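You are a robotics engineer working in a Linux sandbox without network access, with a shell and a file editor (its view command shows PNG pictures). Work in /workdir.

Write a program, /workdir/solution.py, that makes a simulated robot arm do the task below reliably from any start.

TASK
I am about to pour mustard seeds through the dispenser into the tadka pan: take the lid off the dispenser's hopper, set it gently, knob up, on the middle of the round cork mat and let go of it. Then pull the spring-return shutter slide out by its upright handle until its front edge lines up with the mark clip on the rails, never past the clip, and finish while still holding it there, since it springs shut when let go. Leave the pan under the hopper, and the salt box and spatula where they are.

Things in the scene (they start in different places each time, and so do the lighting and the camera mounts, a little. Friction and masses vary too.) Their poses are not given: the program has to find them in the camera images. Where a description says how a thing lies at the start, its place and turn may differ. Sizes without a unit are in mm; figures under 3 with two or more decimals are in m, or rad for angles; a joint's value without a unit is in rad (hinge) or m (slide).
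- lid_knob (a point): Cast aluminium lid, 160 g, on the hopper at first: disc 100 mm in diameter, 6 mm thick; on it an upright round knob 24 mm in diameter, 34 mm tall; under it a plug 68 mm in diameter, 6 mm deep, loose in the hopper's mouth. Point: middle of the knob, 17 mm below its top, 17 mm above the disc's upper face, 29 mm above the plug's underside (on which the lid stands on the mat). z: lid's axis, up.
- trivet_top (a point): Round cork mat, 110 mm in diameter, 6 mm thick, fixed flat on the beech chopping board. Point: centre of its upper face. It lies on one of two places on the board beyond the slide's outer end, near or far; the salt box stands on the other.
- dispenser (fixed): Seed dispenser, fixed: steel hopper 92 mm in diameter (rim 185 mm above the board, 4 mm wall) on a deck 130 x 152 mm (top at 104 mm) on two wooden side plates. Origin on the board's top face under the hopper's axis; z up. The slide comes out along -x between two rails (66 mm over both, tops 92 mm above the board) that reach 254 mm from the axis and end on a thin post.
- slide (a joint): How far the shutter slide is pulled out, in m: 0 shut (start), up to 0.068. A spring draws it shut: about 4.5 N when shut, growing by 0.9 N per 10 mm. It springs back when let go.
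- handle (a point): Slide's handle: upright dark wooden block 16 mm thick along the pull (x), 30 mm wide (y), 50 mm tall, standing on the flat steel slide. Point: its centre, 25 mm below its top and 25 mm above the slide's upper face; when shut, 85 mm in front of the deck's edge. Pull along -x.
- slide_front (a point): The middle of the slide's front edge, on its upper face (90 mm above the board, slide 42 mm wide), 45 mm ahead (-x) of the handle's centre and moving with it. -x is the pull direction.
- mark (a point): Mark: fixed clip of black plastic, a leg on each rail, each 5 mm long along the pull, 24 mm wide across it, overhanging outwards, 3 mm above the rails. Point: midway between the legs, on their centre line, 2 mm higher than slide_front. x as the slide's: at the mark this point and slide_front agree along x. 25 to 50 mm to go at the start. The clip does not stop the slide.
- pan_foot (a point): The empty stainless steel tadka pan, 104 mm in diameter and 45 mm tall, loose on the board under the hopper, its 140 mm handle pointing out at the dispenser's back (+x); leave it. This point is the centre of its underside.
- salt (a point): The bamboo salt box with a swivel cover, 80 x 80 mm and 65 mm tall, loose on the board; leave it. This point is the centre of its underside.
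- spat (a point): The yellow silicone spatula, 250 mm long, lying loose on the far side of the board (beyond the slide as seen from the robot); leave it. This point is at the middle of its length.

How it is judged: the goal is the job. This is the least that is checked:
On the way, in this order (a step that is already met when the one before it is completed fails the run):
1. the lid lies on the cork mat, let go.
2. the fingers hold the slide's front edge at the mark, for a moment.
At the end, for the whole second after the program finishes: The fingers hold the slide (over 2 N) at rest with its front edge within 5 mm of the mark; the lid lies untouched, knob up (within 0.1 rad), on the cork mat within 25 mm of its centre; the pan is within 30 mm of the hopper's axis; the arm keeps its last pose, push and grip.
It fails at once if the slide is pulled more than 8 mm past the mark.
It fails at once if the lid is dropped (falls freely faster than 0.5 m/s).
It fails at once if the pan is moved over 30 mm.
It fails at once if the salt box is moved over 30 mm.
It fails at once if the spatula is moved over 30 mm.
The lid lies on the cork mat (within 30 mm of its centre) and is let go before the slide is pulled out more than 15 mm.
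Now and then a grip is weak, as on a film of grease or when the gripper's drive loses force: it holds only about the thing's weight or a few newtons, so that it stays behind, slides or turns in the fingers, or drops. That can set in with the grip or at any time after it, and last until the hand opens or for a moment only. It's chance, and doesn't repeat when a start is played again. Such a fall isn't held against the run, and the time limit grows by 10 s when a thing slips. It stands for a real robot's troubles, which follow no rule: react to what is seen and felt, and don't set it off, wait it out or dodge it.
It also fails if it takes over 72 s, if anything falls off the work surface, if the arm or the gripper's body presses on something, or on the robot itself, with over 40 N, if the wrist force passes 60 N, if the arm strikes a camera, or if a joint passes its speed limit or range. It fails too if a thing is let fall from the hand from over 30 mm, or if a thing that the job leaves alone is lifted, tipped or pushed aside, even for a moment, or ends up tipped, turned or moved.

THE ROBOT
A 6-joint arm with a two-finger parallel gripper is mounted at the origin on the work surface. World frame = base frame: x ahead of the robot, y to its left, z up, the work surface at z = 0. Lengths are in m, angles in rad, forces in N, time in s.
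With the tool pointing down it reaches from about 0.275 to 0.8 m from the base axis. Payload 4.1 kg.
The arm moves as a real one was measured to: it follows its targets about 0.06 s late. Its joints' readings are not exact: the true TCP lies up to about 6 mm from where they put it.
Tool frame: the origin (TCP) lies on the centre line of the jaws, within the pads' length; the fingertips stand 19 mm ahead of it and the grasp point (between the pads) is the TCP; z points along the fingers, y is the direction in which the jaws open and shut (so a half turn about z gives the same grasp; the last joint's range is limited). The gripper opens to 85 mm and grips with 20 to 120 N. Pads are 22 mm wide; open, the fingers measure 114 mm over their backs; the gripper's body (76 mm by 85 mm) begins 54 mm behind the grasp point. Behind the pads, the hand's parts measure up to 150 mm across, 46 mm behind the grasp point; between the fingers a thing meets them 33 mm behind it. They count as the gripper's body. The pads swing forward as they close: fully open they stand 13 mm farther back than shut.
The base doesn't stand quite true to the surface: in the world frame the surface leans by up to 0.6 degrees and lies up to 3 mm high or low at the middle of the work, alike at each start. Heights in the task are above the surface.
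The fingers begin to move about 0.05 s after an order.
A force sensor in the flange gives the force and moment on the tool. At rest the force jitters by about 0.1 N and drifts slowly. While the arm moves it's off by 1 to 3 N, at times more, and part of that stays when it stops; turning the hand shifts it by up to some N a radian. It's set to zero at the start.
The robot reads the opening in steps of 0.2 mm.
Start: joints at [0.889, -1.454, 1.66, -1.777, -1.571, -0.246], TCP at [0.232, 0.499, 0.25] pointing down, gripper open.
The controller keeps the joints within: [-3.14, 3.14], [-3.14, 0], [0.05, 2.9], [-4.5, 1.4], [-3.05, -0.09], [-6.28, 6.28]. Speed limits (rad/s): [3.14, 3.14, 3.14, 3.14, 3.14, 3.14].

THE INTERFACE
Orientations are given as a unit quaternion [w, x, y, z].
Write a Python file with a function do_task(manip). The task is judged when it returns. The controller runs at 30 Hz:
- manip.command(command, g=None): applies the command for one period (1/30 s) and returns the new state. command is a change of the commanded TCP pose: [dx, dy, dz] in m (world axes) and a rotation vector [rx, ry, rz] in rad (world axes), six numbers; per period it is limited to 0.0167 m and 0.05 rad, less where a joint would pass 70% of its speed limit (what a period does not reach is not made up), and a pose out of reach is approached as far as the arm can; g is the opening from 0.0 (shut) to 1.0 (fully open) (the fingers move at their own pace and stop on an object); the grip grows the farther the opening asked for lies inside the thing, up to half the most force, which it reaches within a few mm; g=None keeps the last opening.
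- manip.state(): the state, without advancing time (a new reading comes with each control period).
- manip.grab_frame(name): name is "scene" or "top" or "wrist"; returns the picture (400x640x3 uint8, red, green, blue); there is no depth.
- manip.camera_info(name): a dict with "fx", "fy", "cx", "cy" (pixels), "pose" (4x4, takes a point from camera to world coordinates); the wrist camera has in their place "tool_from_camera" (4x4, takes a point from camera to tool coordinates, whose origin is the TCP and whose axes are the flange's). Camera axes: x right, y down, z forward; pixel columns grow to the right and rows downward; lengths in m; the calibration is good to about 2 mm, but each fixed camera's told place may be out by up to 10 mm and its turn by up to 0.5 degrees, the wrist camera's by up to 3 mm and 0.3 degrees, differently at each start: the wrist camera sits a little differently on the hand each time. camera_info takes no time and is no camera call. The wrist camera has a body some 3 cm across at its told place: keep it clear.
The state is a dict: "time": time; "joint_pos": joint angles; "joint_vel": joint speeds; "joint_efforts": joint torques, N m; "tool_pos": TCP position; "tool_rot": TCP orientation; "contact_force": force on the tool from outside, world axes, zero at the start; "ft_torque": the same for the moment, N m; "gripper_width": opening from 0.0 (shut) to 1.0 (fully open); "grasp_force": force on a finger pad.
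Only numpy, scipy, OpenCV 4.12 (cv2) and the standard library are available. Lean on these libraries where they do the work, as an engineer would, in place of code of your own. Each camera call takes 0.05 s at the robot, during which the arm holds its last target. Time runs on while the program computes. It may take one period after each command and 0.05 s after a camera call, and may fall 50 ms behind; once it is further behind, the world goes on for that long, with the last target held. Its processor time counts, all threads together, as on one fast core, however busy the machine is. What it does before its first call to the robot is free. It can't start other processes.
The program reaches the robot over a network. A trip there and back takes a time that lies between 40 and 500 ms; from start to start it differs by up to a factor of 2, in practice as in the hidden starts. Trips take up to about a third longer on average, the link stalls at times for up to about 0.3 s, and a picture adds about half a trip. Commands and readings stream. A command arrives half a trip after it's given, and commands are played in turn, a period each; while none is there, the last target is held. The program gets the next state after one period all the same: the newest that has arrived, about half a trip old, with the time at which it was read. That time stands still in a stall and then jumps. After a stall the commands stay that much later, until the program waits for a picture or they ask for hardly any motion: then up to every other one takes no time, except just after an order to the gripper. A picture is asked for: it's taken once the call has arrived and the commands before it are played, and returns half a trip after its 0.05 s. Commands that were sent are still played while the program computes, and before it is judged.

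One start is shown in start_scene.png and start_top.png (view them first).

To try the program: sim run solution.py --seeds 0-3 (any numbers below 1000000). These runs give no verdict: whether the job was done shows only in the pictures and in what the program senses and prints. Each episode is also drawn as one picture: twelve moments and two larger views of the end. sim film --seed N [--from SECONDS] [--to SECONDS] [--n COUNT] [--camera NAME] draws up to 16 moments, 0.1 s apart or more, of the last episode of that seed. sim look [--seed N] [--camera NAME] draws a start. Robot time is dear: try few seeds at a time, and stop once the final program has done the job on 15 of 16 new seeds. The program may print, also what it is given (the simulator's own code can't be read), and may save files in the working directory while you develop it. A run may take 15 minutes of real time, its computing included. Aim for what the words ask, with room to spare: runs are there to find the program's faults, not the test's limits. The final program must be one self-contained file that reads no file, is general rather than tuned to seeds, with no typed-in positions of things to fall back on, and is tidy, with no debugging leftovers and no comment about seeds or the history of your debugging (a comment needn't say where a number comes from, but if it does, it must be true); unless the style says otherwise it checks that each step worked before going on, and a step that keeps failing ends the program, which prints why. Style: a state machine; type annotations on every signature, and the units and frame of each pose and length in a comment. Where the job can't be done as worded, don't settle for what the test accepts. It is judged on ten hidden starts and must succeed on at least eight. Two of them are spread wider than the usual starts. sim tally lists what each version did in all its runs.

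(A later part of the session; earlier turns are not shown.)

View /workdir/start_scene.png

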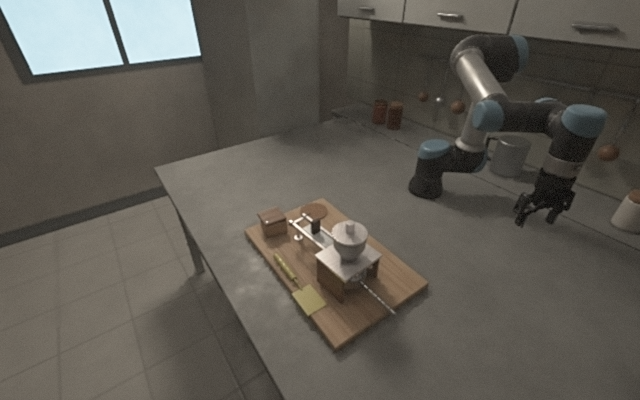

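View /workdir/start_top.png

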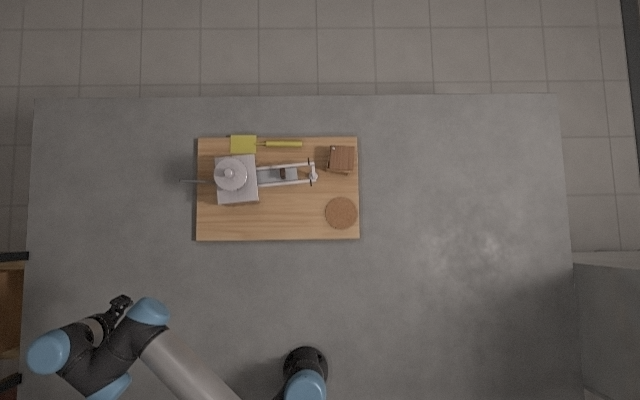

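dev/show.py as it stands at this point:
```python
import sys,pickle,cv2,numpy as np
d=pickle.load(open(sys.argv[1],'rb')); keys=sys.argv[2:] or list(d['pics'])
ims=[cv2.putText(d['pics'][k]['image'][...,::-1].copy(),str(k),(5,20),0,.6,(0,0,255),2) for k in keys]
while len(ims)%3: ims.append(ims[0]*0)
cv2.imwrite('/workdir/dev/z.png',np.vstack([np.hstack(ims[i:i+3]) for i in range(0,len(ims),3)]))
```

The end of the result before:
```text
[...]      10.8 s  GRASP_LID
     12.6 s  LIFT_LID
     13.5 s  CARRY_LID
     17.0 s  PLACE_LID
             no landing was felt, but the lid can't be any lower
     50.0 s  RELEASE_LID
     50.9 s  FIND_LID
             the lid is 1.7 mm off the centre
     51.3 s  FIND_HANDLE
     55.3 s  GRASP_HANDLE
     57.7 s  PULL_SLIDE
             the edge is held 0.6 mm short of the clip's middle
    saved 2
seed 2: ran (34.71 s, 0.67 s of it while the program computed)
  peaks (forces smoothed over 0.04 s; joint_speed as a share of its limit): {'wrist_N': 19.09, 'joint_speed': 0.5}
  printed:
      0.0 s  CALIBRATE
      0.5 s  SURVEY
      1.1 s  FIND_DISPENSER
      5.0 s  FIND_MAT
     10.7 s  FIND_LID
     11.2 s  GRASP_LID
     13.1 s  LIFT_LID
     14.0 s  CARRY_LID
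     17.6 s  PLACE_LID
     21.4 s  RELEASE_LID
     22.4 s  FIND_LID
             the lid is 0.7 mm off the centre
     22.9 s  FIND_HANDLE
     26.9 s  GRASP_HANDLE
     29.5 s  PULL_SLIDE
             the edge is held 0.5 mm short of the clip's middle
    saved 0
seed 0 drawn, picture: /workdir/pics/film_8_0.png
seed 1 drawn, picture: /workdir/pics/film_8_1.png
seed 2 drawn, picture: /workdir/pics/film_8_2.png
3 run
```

```bash
cd /workdir; cat > dev/log.py <<'E'
import sys,pickle,numpy as np
np.set_printoptions(precision=2,suppress=True,linewidth=150)
D=pickle.load(open(f'/workdir/dev/data/r_{sys.argv[1]}.pkl','rb')); a,b=float(sys.argv[2]),float(sys.argv[3]); k=int(sys.argv[4]) if len(sys.argv)>4 else 1
for t,s in [x for x in D['log'] if a<=x[1]['time']<=b][::k]: print(f"{s['time']:.2f} tz {t[2]*1e3:.2f}",(s['tool_pos']-t)*1e3,s['contact_force'],f"w {s['gripper_width']*85:.1f} g {s['grasp_force']:.1f} jv {abs(s['joint_vel']).max():.3f}")
E
cat > dev/pics.py <<'E'
import sys,pickle,cv2,numpy as np
D=pickle.load(open(f'/workdir/dev/data/r_{sys.argv[1]}.pkl','rb')); P=D['pics']
idx=[int(a) for a in sys.argv[2:]] or range(len(P))
ims=[cv2.putText(P[i]['image'][:,80:560,::-1].copy(),f"{i} {P[i]['who']} {P[i]['state']['time']:.1f}",(5,20),0,.6,(0,0,255),2) for i in idx]
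while len(ims)%4: ims.append(ims[0]*0)
cv2.imwrite('/workdir/dev/z.png',np.vstack([np.hstack(ims[i:i+4]) for i in range(0,len(ims),4)]))
E
python3 dev/log.py 2 16.8 21 2; echo; python3 dev/log.py 1 12.3 15.6 2; python3 dev/pics.py 1
```

View /workdir/dev/z.png

```text
16.80 tz 103.81 [-0.09  0.13 34.58] [ 1.64  2.87 -2.45] w 23.0 g 31.6 jv 0.704
16.87 tz 99.60 [-0.17  0.24 23.48] [ 2.07  2.59 -3.65] w 23.0 g 31.6 jv 0.585
16.94 tz 98.32 [-0.24  0.3  11.72] [ 2.09  2.57 -2.17] w 23.0 g 31.6 jv 0.402
17.00 tz 98.27 [-0.27  0.34  5.06] [ 1.76  2.7  -2.55] w 23.0 g 31.6 jv 0.260
17.07 tz 98.27 [-0.23  0.27  0.74] [ 1.74  2.46 -3.04] w 23.0 g 31.6 jv 0.096
17.14 tz 98.27 [-0.18  0.22 -0.31] [ 1.64  2.8  -2.28] w 23.0 g 31.6 jv 0.017
17.59 tz 98.25 [-0.08  0.11 -0.12] [ 1.78  2.92 -1.78] w 23.0 g 31.6 jv 0.004
17.66 tz 97.77 [-0.08  0.1   0.36] [ 1.58  2.83 -1.96] w 23.0 g 31.6 jv 0.003
17.73 tz 96.26 [-0.09  0.24  1.86] [ 1.61  3.05 -1.72] w 23.0 g 31.6 jv 0.003
17.78 tz 93.50 [-0.13  0.43  4.57] [ 1.83  3.1  -1.66] w 23.0 g 31.6 jv 0.008
17.85 tz 89.57 [-0.12  0.62  8.01] [ 2.02  3.02 -1.31] w 23.0 g 31.6 jv 0.044
17.93 tz 84.80 [-0.13  0.8  10.99] [ 1.74  2.88 -1.3 ] w 23.0 g 31.6 jv 0.101
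17.98 tz 79.64 [-0.17  1.01 13.99] [ 1.56  2.7  -1.39] w 23.0 g 31.6 jv 0.141
18.05 tz 74.61 [-0.2   1.11 14.66] [ 2.04  2.96 -1.48] w 23.0 g 31.6 jv 0.193
18.12 tz 70.22 [-0.19  1.05 13.66] [ 1.84  2.42 -1.32] w 23.0 g 31.6 jv 0.220
18.19 tz 66.84 [-0.2   0.94 11.88] [ 2.19  2.65 -1.16] w 23.0 g 31.6 jv 0.225
18.25 tz 64.71 [-0.2   0.8   9.62] [ 2.17  2.66 -1.45] w 23.0 g 31.6 jv 0.209
18.32 tz 63.77 [-0.18  0.56  5.71] [ 1.85  2.71 -1.96] w 23.0 g 31.6 jv 0.165
18.36 tz 63.61 [-0.15  0.42  4.13] [ 1.73  2.62 -2.02] w 23.0 g 31.6 jv 0.138
18.46 tz 63.61 [ 0.2  -0.24  1.53] [-3.89 10.09 31.8 ] w 23.0 g 35.0 jv 0.071
18.50 tz 63.61 [ 0.45 -0.58  1.5 ] [-4.65 11.46 35.22] w 23.0 g 35.3 jv 0.031
18.57 tz 63.61 [ 0.56 -0.77  1.53] [-4.12 11.1  32.65] w 23.0 g 35.1 jv 0.002
18.64 tz 63.61 [ 0.56 -0.75  1.54] [-3.63 10.31 31.28] w 23.0 g 35.0 jv 0.003
18.73 tz 63.61 [ 0.56 -0.76  1.56] [-3.79 10.29 30.81] w 23.0 g 35.0 jv 0.003
18.79 tz 63.61 [ 0.57 -0.75  1.55] [-3.73 10.12 30.76] w 23.0 g 35.0 jv 0.004
18.85 tz 63.61 [ 0.56 -0.74  1.53] [-3.45 10.33 30.95] w 23.0 g 35.0 jv 0.003
18.93 tz 63.61 [ 0.57 -0.73  1.54] [-3.57 10.28 30.86] w 23.0 g 35.0 jv 0.002
18.97 tz 63.61 [ 0.56 -0.74  1.53] [-3.61 10.17 30.83] w 23.0 g 35.0 jv 0.002
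19.06 tz 63.61 [ 0.55 -0.77  1.55] [-3.67 10.34 30.83] w 23.0 g 35.0 jv 0.002
19.12 tz 63.61 [ 0.57 -0.72  1.55] [-3.97 10.11 30.7 ] w 23.0 g 35.0 jv 0.003
19.18 tz 63.61 [ 0.57 -0.75  1.55] [-3.8  10.08 30.85] w 23.0 g 35.0 jv 0.004
19.25 tz 63.61 [ 0.57 -0.75  1.56] [-3.63 10.04 31.12] w 23.0 g 35.0 jv 0.002
19.32 tz 63.61 [ 0.56 -0.72  1.53] [-3.73 10.19 30.77] w 23.0 g 35.0 jv 0.003
19.39 tz 63.61 [ 0.56 -0.74  1.54] [-3.63 10.23 30.74] w 23.0 g 35.0 jv 0.003
19.46 tz 63.61 [ 0.56 -0.74  1.53] [-3.52 10.23 30.85] w 23.0 g 35.0 jv 0.002
19.52 tz 63.61 [ 0.56 -0.74  1.53] [-3.67  9.97 30.68] w 23.0 g 35.0 jv 0.002
19.59 tz 63.61 [ 0.57 -0.75  1.54] [-3.65 10.03 30.8 ] w 23.0 g 35.0 jv 0.003
19.66 tz 63.61 [ 0.57 -0.75  1.55] [-3.76 10.07 30.96] w 23.0 g 35.0 jv 0.004
19.73 tz 63.61 [ 0.59 -0.76  1.57] [-3.78 10.32 30.76] w 23.0 g 35.0 jv 0.002
19.78 tz 63.61 [ 0.56 -0.73  1.52] [-3.79 10.14 30.93] w 23.0 g 35.0 jv 0.002
19.83 tz 63.61 [ 0.56 -0.75  1.55] [-3.69 10.23 30.63] w 23.0 g 35.0 jv 0.003
19.92 tz 63.61 [ 0.55 -0.73  1.55] [-3.68 10.19 30.97] w 23.0 g 35.0 jv 0.003
19.98 tz 63.61 [ 0.56 -0.73  1.54] [-3.68 10.32 30.91] w 23.0 g 35.0 jv 0.004
20.05 tz 63.61 [ 0.56 -0.76  1.55] [-3.77 10.24 30.84] w 23.0 g 35.0 jv 0.004
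20.12 tz 63.61 [ 0.57 -0.73  1.56] [-3.8  10.2  30.91] w 23.0 g 35.0 jv 0.005
20.18 tz 63.61 [ 0.56 -0.74  1.54] [-3.7  10.03 30.69] w 23.0 g 35.0 jv 0.004
20.26 tz 63.61 [ 0.57 -0.73  1.55] [-3.82 10.2  30.86] w 23.0 g 35.0 jv 0.003
20.32 tz 63.61 [ 0.58 -0.75  1.56] [-3.73 10.28 30.95] w 23.0 g 35.0 jv 0.004
20.39 tz 63.61 [ 0.55 -0.73  1.53] [-3.54 10.16 31.09] w 23.0 g 35.0 jv 0.002
20.45 tz 63.61 [ 0.57 -0.76  1.56] [-3.58 10.26 30.76] w 23.0 g 35.0 jv 0.004
20.52 tz 63.61 [ 0.56 -0.74  1.54] [-3.57 10.23 30.85] w 23.0 g 35.0 jv 0.004
20.59 tz 63.61 [ 0.57 -0.75  1.55] [-3.67 10.08 30.95] w 23.0 g 35.0 jv 0.003
20.65 tz 63.61 [ 0.57 -0.74  1.53] [-3.68 10.2  30.67] w 23.0 g 35.0 jv 0.002
20.73 tz 63.61 [ 0.56 -0.73  1.54] [-3.82 10.04 30.8 ] w 23.0 g 35.0 jv 0.003
20.79 tz 63.61 [ 0.56 -0.74  1.55] [-3.66 10.37 30.96] w 23.0 g 35.0 jv 0.004
20.85 tz 63.61 [ 0.58 -0.73  1.56] [-3.75 10.16 30.81] w 23.0 g 35.0 jv 0.003
20.93 tz 63.61 [ 0.55 -0.75  1.51] [-3.61 10.12 30.94] w 23.0 g 35.0 jv 0.002
20.99 tz 63.61 [ 0.56 -0.75  1.55] [-3.58 10.14 30.65] w 23.0 g 35.0 jv 0.002

12.32 tz 238.09 [-0.05  0.    6.56] [-3.02  0.27 -0.33] w 50.0 g 0.0 jv 0.141
12.37 tz 237.36 [-0.08  0.    4.83] [-3.18  0.19 -0.09] w 50.0 g 0.0 jv 0.107
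12.42 tz 237.24 [-0.06  0.03  3.02] [-3.84  0.36 -0.39] w 50.0 g 0.0 jv 0.087
12.52 tz 237.24 [-0.05  0.02  0.52] [-2.85  0.26 -0.42] w 50.0 g 0.0 jv 0.031
12.57 tz 237.24 [-0.04  0.03  0.01] [-2.95  0.14  0.14] w 50.0 g 0.0 jv 0.015
12.65 tz 237.24 [-0.02  0.01 -0.05] [-2.84  0.1   0.19] w 48.7 g 0.0 jv 0.002
12.72 tz 237.24 [-0.01  0.03 -0.01] [-2.99  0.18 -0.19] w 39.3 g 0.0 jv 0.003
12.75 tz 237.24 [-0.   -0.01 -0.01] [-3.07  0.02  0.19] w 34.4 g 0.0 jv 0.003
12.85 tz 237.24 [ 0.05 -0.    0.14] [-3.39 -0.17  1.09] w 23.0 g 29.8 jv 0.002
12.91 tz 237.24 [0.05 0.01 0.15] [-2.9  -0.18  1.65] w 22.9 g 31.2 jv 0.003
12.97 tz 237.31 [ 0.06 -0.    0.1 ] [-2.87  0.04  1.63] w 22.9 g 31.2 jv 0.003
13.04 tz 238.76 [ 0.04  0.02 -1.36] [-2.88  0.02  1.88] w 22.9 g 31.2 jv 0.002
13.12 tz 242.48 [ 0.04  0.02 -5.08] [-2.69 -0.1   1.41] w 22.9 g 31.2 jv 0.003
13.18 tz 247.53 [-0.08 -0.02 -9.95] [-3.05  0.1  -2.18] w 22.9 g 31.0 jv 0.045
13.25 tz 252.12 [ -0.19   0.01 -12.71] [-3.27 -0.09 -2.84] w 22.9 g 31.0 jv 0.123
13.32 tz 254.73 [ -0.16   0.01 -11.2 ] [-3.2  -0.49 -2.31] w 22.9 g 31.0 jv 0.175
13.38 tz 255.24 [-0.09 -0.01 -6.62] [-3.   -0.01 -2.18] w 22.9 g 31.0 jv 0.172
13.45 tz 255.24 [ 0.    0.02 -2.37] [-3.57  0.58 -0.54] w 23.4 g 16.0 jv 0.110
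13.49 tz 255.24 [ 0.04  0.01 -0.78] [-3.79  0.2  -1.05] w 23.4 g 13.8 jv 0.061
13.58 tz 255.24 [-0.02  0.02 -0.03] [-3.31  0.17 -1.93] w 22.9 g 27.2 jv 0.008
14.07 tz 253.47 [-0.13 -0.04  1.57] [-3.26 -0.03 -2.12] w 22.9 g 27.3 jv 0.004
14.12 tz 248.56 [-0.28 -0.19  6.52] [-3.28 -0.04 -2.16] w 22.9 g 27.3 jv 0.002
14.19 tz 246.78 [-0.33 -0.24  8.12] [-3.31 -0.26 -1.36] w 22.9 g 27.3 jv 0.042
14.27 tz 246.78 [-0.09 -0.14  5.3 ] [-3.53 -0.67 -1.06] w 22.9 g 27.3 jv 0.157
14.32 tz 246.78 [-0.11 -0.03  1.88] [-3.4   0.05 -2.21] w 22.9 g 27.2 jv 0.116
14.40 tz 246.78 [-0.19  0.   -0.4 ] [-2.98 -0.36 -2.24] w 22.9 g 27.2 jv 0.015
14.46 tz 246.78 [-0.12  0.   -0.35] [-3.06 -0.37 -1.7 ] w 22.9 g 27.3 jv 0.003
14.53 tz 246.78 [-0.09  0.03 -0.25] [-3.27 -0.25 -1.43] w 22.9 g 27.3 jv 0.003
14.60 tz 246.58 [-0.06  0.02  0.01] [-3.13 -0.04 -1.52] w 22.9 g 27.3 jv 0.003
14.65 tz 246.18 [-0.08  0.01  0.42] [-3.23 -0.3  -1.71] w 22.9 g 27.3 jv 0.004
14.71 tz 245.79 [-0.07  0.03  0.79] [-3.13 -0.31 -1.52] w 22.9 g 27.3 jv 0.008
14.79 tz 245.69 [-0.07  0.04  0.53] [-3.2  -0.33 -1.63] w 22.9 g 27.3 jv 0.013
14.85 tz 245.29 [-0.07  0.02  0.61] [-3.22 -0.4  -1.67] w 22.9 g 27.3 jv 0.013
14.93 tz 244.90 [-0.08  0.01  0.66] [-3.07 -0.31 -1.73] w 22.9 g 27.3 jv 0.009
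14.98 tz 244.68 [-0.07 -0.    0.7 ] [-3.3  -0.14 -1.69] w 22.9 g 27.3 jv 0.014
15.07 tz 244.50 [-0.06  0.01  0.4 ] [-3.3  -0.13 -1.59] w 22.9 g 27.3 jv 0.014
15.13 tz 244.10 [-0.07  0.01  0.51] [-3.49 -0.34 -0.41] w 22.9 g 27.3 jv 0.010
15.18 tz 243.75 [-0.04 -0.01  0.77] [-3.58 -0.38  0.06] w 22.9 g 27.3 jv 0.006
15.24 tz 243.67 [-0.01 -0.02  0.72] [-3.22 -0.6   0.94] w 22.9 g 27.4 jv 0.013
15.32 tz 243.59 [ 0.07 -0.04  0.58] [-4.59 -1.1   5.18] w 22.9 g 27.8 jv 0.013
15.40 tz 243.59 [ 0.09 -0.02  0.56] [-4.42 -1.05  5.33] w 22.9 g 27.9 jv 0.005
15.46 tz 243.59 [ 0.09 -0.02  0.53] [-4.69 -1.02  6.5 ] w 22.9 g 27.9 jv 0.004
15.53 tz 243.59 [ 0.1  -0.03  0.52] [-4.77 -1.13  6.01] w 22.9 g 27.9 jv 0.002
15.60 tz 243.59 [ 0.07 -0.02  0.55] [-4.8  -1.43  6.12] w 22.9 g 27.9 jv 0.003
```

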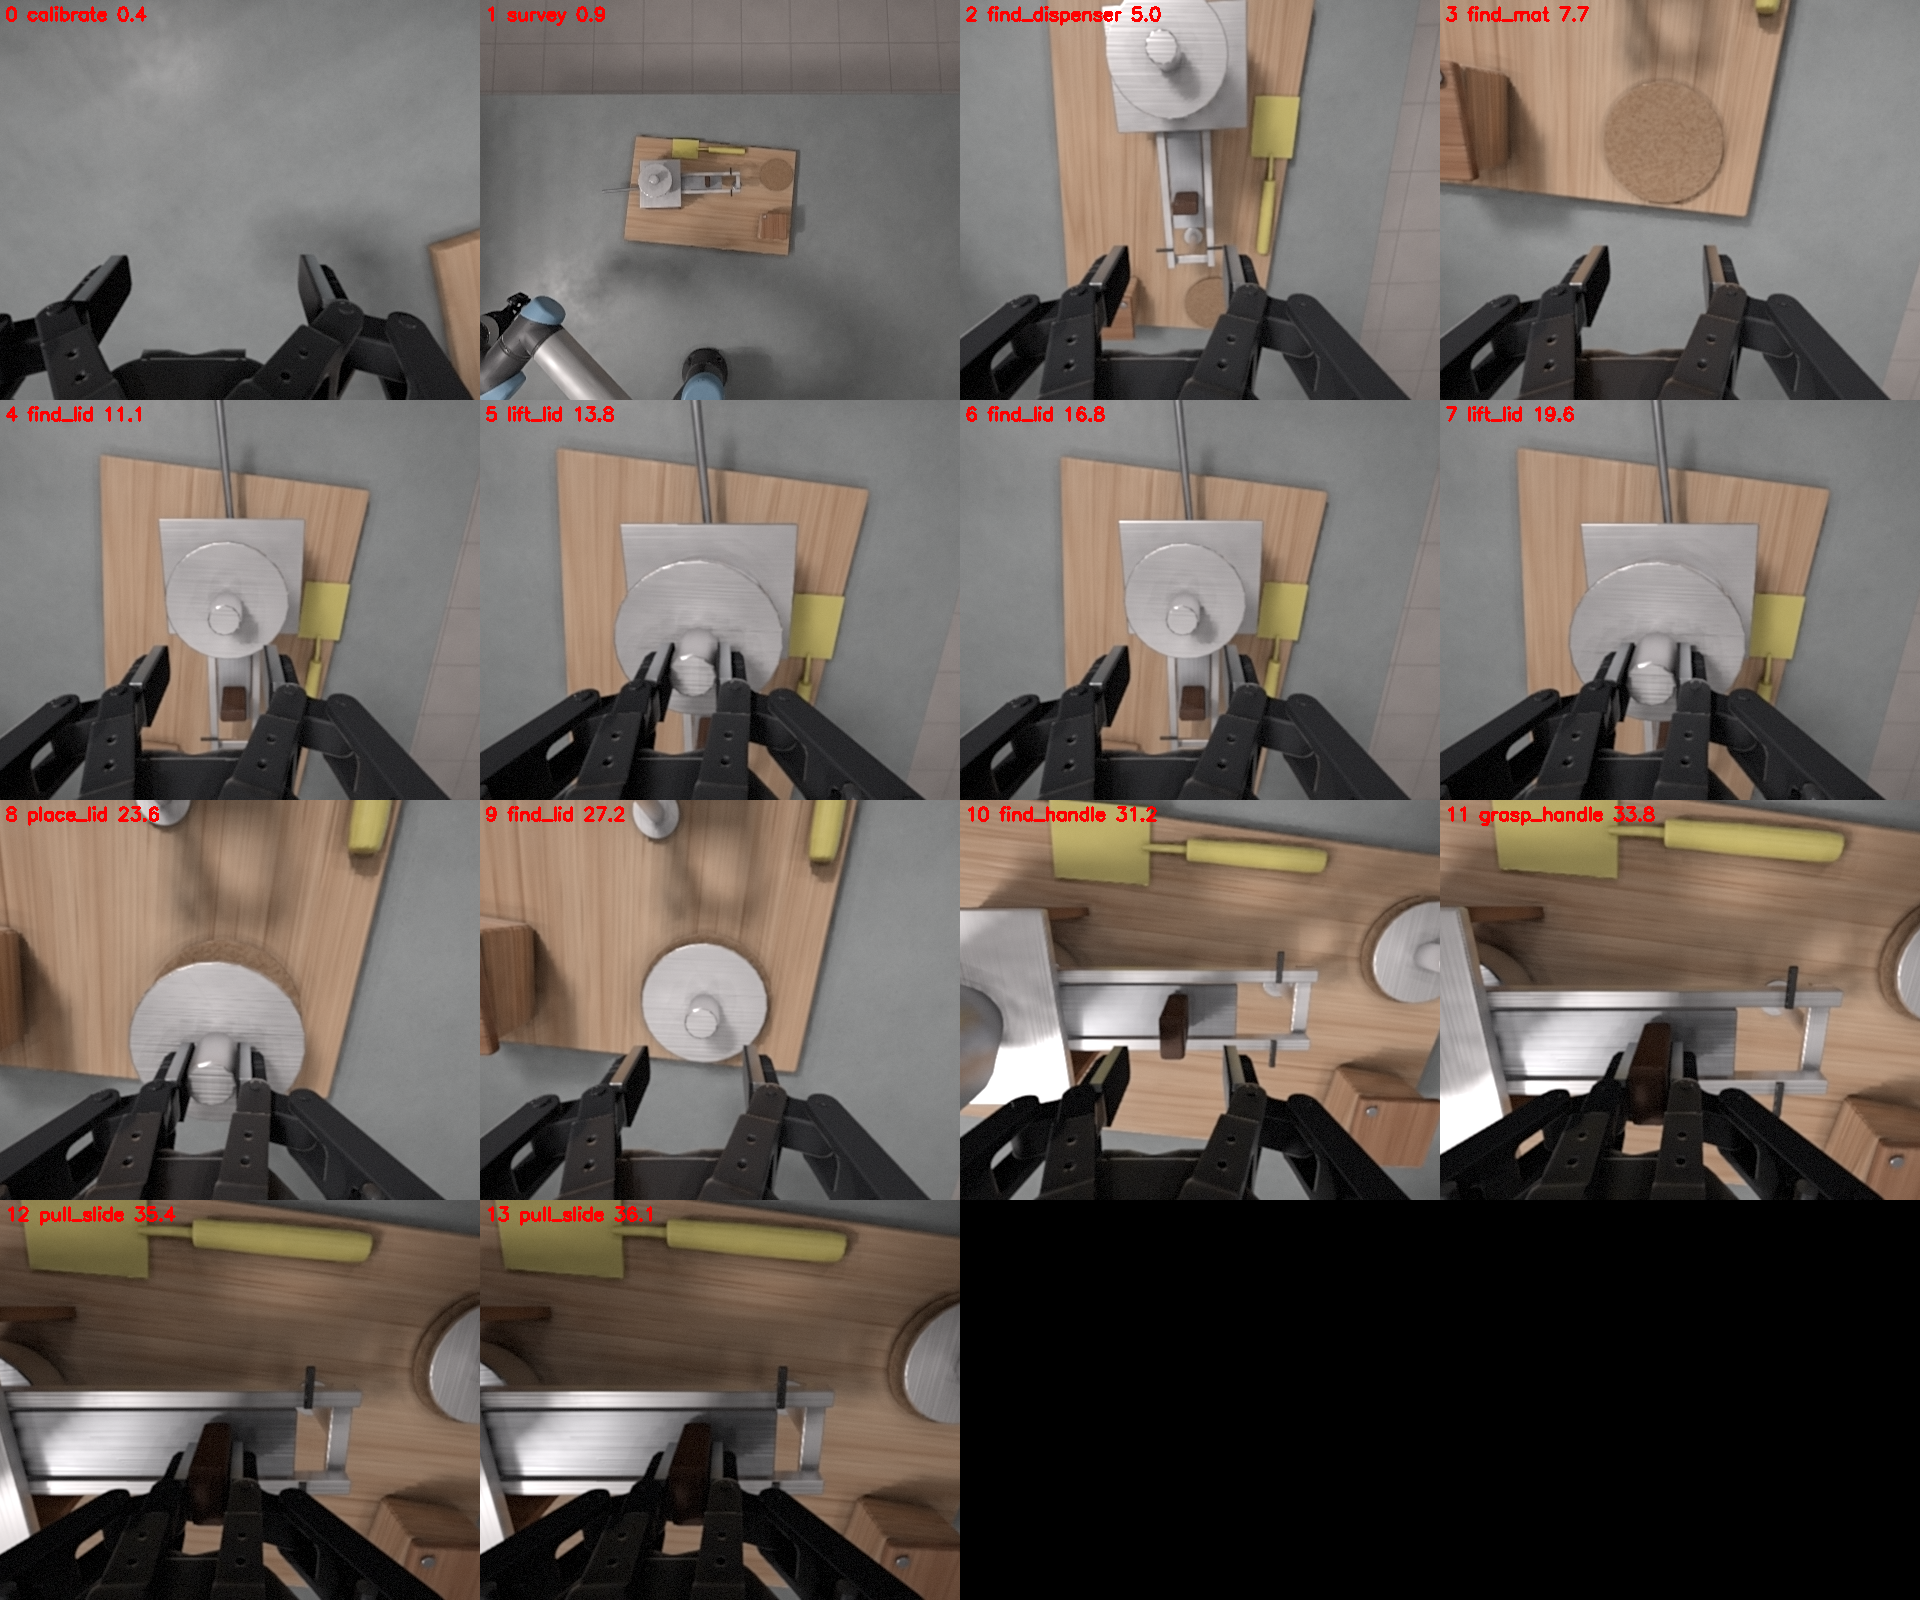

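```bash
cd /workdir; cat > dev/st.py <<'E'
import sys,pickle,numpy as np
np.set_printoptions(precision=1,suppress=True,linewidth=200)
for r in sys.argv[1:]:
  D=pickle.load(open(f'/workdir/dev/data/r_{r}.pkl','rb')); print('run',r,'mount',D['pics'][-1]['mount'][:3,3]*1e3)
  for i,p in enumerate(D['pics']):
    j=p['job']; print(i,p['who'],round(p['state']['time'],1),'tcp',p['state']['tool_pos']*1e3,'disp',j['dispenser'][:3,3]*1e3,'lid',j['lid'][:3,3]*1e3,'hand',j['lid_in_hand'][:3,3]*1e3,'mat',j['mat']*1e3,round(j['mark']*1e3,1),round(j['edge_ahead']*1e3,1))
E
python3 dev/st.py 0 1 2; python3 dev/pics.py 2
```

View /workdir/dev/z.png

```text
run 0 mount [  81.9   15.  -125.7]
0 calibrate 0.5 tcp [232.2 498.6 250.3] disp [0. 0. 0.] lid [0. 0. 0.] hand [0. 0. 0.] mat [0. 0. 0.] 0.0 0.0
1 survey 1.1 tcp [232.2 498.6 250.3] disp [0. 0. 0.] lid [0. 0. 0.] hand [0. 0. 0.] mat [0. 0. 0.] 0.0 0.0
2 find_dispenser 5.0 tcp [485.3  32.6 350. ] disp [524.7 135.3  20. ] lid [0. 0. 0.] hand [0. 0. 0.] mat [0. 0. 0.] 0.0 0.0
3 find_mat 7.8 tcp [ 385.  -260.9  172. ] disp [510.6 142.3  21.9] lid [510.6 142.3 212.9] hand [0. 0. 0.] mat [0. 0. 0.] 0.0 0.0
4 find_lid 11.2 tcp [510.7 142.4 308. ] disp [510.6 142.3  21.9] lid [510.6 142.3 212.9] hand [0. 0. 0.] mat [ 389.2 -218.9   27.9] 0.0 0.0
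5 lift_lid 14.0 tcp [512.6 142.1 257.5] disp [510.6 142.3  23.6] lid [512.7 142.1 214.6] hand [ 0. -0. 25.] mat [ 389.2 -218.9   29.6] 0.0 0.0
6 place_lid 18.2 tcp [ 389.1 -218.8  101.5] disp [510.6 142.3  23.6] lid [512.7 142.1 214.6] hand [-0.1 -0.8 25.1] mat [ 389.2 -218.9   29.6] 0.0 0.0
7 find_lid 22.9 tcp [ 390.2 -217.8  137.8] disp [510.6 142.3  23.6] lid [ 389.2 -218.9   41.6] hand [-1.4 -0.5 26.7] mat [ 389.2 -218.9   29.6] 0.0 0.0
8 find_handle 26.9 tcp [461.4  -2.5 203.6] disp [510.6 142.3  23.6] lid [ 389.4 -218.3   41.7] hand [-1.4 -0.5 26.7] mat [ 389.2 -218.9   29.6] 0.0 0.0
9 grasp_handle 29.5 tcp [463.4  -2.7 146.3] disp [512.3 142.   26.1] lid [ 389.4 -218.3   41.7] hand [-1.4 -0.5 26.7] mat [ 389.2 -218.9   29.6] -238.1 0.0
10 pull_slide 32.1 tcp [451.3 -37.4 146.4] disp [512.3 142.   26.1] lid [ 389.4 -218.3   41.7] hand [-1.4 -0.5 26.7] mat [ 389.2 -218.9   29.6] -238.1 -44.3
11 pull_slide 32.8 tcp [450.  -41.1 146.4] disp [512.3 142.   26.1] lid [ 389.4 -218.3   41.7] hand [-1.4 -0.5 26.7] mat [ 389.2 -218.9   29.6] -238.1 -44.3
run 1 mount [  79.    15.1 -124.7]
0 calibrate 0.4 tcp [232.1 498.6 250.3] disp [0. 0. 0.] lid [0. 0. 0.] hand [0. 0. 0.] mat [0. 0. 0.] 0.0 0.0
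1 survey 0.9 tcp [232.1 498.6 250.3] disp [0. 0. 0.] lid [0. 0. 0.] hand [0. 0. 0.] mat [0. 0. 0.] 0.0 0.0
2 find_dispenser 5.0 tcp [623.   25.9 350. ] disp [623.  135.9  20. ] lid [0. 0. 0.] hand [0. 0. 0.] mat [0. 0. 0.] 0.0 0.0
3 find_mat 7.7 tcp [ 660.6 -286.2  174.3] disp [609.  140.5  24.3] lid [609.  140.5 215.3] hand [0. 0. 0.] mat [0. 0. 0.] 0.0 0.0
4 find_lid 11.1 tcp [609.  140.5 310.3] disp [609.  140.5  24.3] lid [609.  140.5 215.3] hand [0. 0. 0.] mat [ 655.5 -245.9   30.3] 0.0 0.0
5 lift_lid 13.8 tcp [609.7 141.9 255.1] disp [609.  140.5  21.2] lid [609.8 141.8 212.2] hand [ 0.  0. 25.] mat [ 655.5 -245.9   27.2] 0.0 0.0
6 find_lid 16.8 tcp [610.  142.1 313.6] disp [609.  140.5  21.2] lid [609.8 141.8 212.2] hand [-0.2 -0.3 30.5] mat [ 655.5 -245.9   27.2] 0.0 0.0
7 lift_lid 19.6 tcp [609.  141.6 254.7] disp [609.  140.5  20.9] lid [609.  141.6 211.9] hand [ 0.  0. 25.] mat [ 655.5 -245.9   26.9] 0.0 0.0
8 place_lid 23.6 tcp [ 655.4 -245.8   98.7] disp [609.  140.5  20.9] lid [609.  141.6 211.9] hand [ 0.4 -0.3 23.2] mat [ 655.5 -245.9   26.9] 0.0 0.0
9 find_lid 27.2 tcp [ 655.8 -245.9  135.7] disp [609.  140.5  20.9] lid [ 655.5 -245.9   38.9] hand [ 0.1 -0.3 23.3] mat [ 655.5 -245.9   26.9] 0.0 0.0
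10 find_handle 31.2 tcp [615.5 -12.4 200.9] disp [609.  140.5  20.9] lid [ 654.9 -244.9   43.3] hand [ 0.1 -0.3 23.3] mat [ 655.5 -245.9   26.9] 0.0 0.0
11 grasp_handle 33.8 tcp [614.2 -10.7 142.2] disp [607.8 141.7  22. ] lid [ 654.9 -244.9   43.3] hand [ 0.1 -0.3 23.3] mat [ 655.5 -245.9   26.9] -224.7 0.0
12 pull_slide 35.4 tcp [614.9 -33.  142.3] disp [607.8 141.7  22. ] lid [ 654.9 -244.9   43.3] hand [ 0.1 -0.3 23.3] mat [ 655.5 -245.9   26.9] -224.7 -45.6
13 pull_slide 36.1 tcp [615.  -37.  142.3] disp [607.8 141.7  22. ] lid [ 654.9 -244.9   43.3] hand [ 0.1 -0.3 23.3] mat [ 655.5 -245.9   26.9] -224.7 -45.6
run 2 mount [  81.    17.9 -125. ]
0 calibrate 0.3 tcp [232.2 498.6 250.3] disp [0. 0. 0.] lid [0. 0. 0.] hand [0. 0. 0.] mat [0. 0. 0.] 0.0 0.0
1 survey 0.8 tcp [232.2 498.6 250.3] disp [0. 0. 0.] lid [0. 0. 0.] hand [0. 0. 0.] mat [0. 0. 0.] 0.0 0.0
2 find_dispenser 4.8 tcp [474.3 -32.7 350. ] disp [451.4  74.9  20. ] lid [0. 0. 0.] hand [0. 0. 0.] mat [0. 0. 0.] 0.0 0.0
3 find_mat 7.5 tcp [ 374.4 -334.   169.9] disp [449.4  70.   19.9] lid [449.4  70.  210.9] hand [0. 0. 0.] mat [0. 0. 0.] 0.0 0.0
4 find_lid 10.8 tcp [449.4  70.  305.9] disp [449.4  70.   19.9] lid [449.4  70.  210.9] hand [0. 0. 0.] mat [ 371.4 -308.4   25.9] 0.0 0.0
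5 lift_lid 13.5 tcp [452.8  67.4 254.1] disp [449.4  70.   20.3] lid [452.9  67.4 211.3] hand [ 0. -0. 25.] mat [ 371.4 -308.4   26.3] 0.0 0.0
6 place_lid 17.4 tcp [ 371.4 -308.3   98.1] disp [449.4  70.   20.3] lid [452.9  67.4 211.3] hand [ 0.8 -1.  21.8] mat [ 371.4 -308.4   26.3] 0.0 0.0
7 find_lid 51.3 tcp [ 371.8 -310.9  133.6] disp [449.4  70.   20.3] lid [ 371.4 -308.4   38.3] hand [ 2.5  0.2 19.3] mat [ 371.4 -308.4   26.3] 0.0 0.0
8 find_handle 55.3 tcp [487.1 -78.3 200.2] disp [449.4  70.   20.3] lid [ 371.1 -310.1   44. ] hand [ 2.5  0.2 19.3] mat [ 371.4 -308.4   26.3] 0.0 0.0
9 grasp_handle 57.7 tcp [488.4 -78.1 145.9] disp [450.3  69.9  25.8] lid [ 371.1 -310.1   44. ] hand [ 2.5  0.2 19.3] mat [ 371.4 -308.4   26.3] -240.7 0.0
10 pull_slide 60.2 tcp [ 497.6 -115.6  146.1] disp [450.3  69.9  25.8] lid [ 371.1 -310.1   44. ] hand [ 2.5  0.2 19.3] mat [ 371.4 -308.4   26.3] -240.7 -45.2
11 pull_slide 60.9 tcp [ 498.5 -119.4  146.1] disp [450.3  69.9  25.8] lid [ 371.1 -310.1   44. ] hand [ 2.5  0.2 19.3] mat [ 371.4 -308.4   26.3] -240.7 -45.2
```

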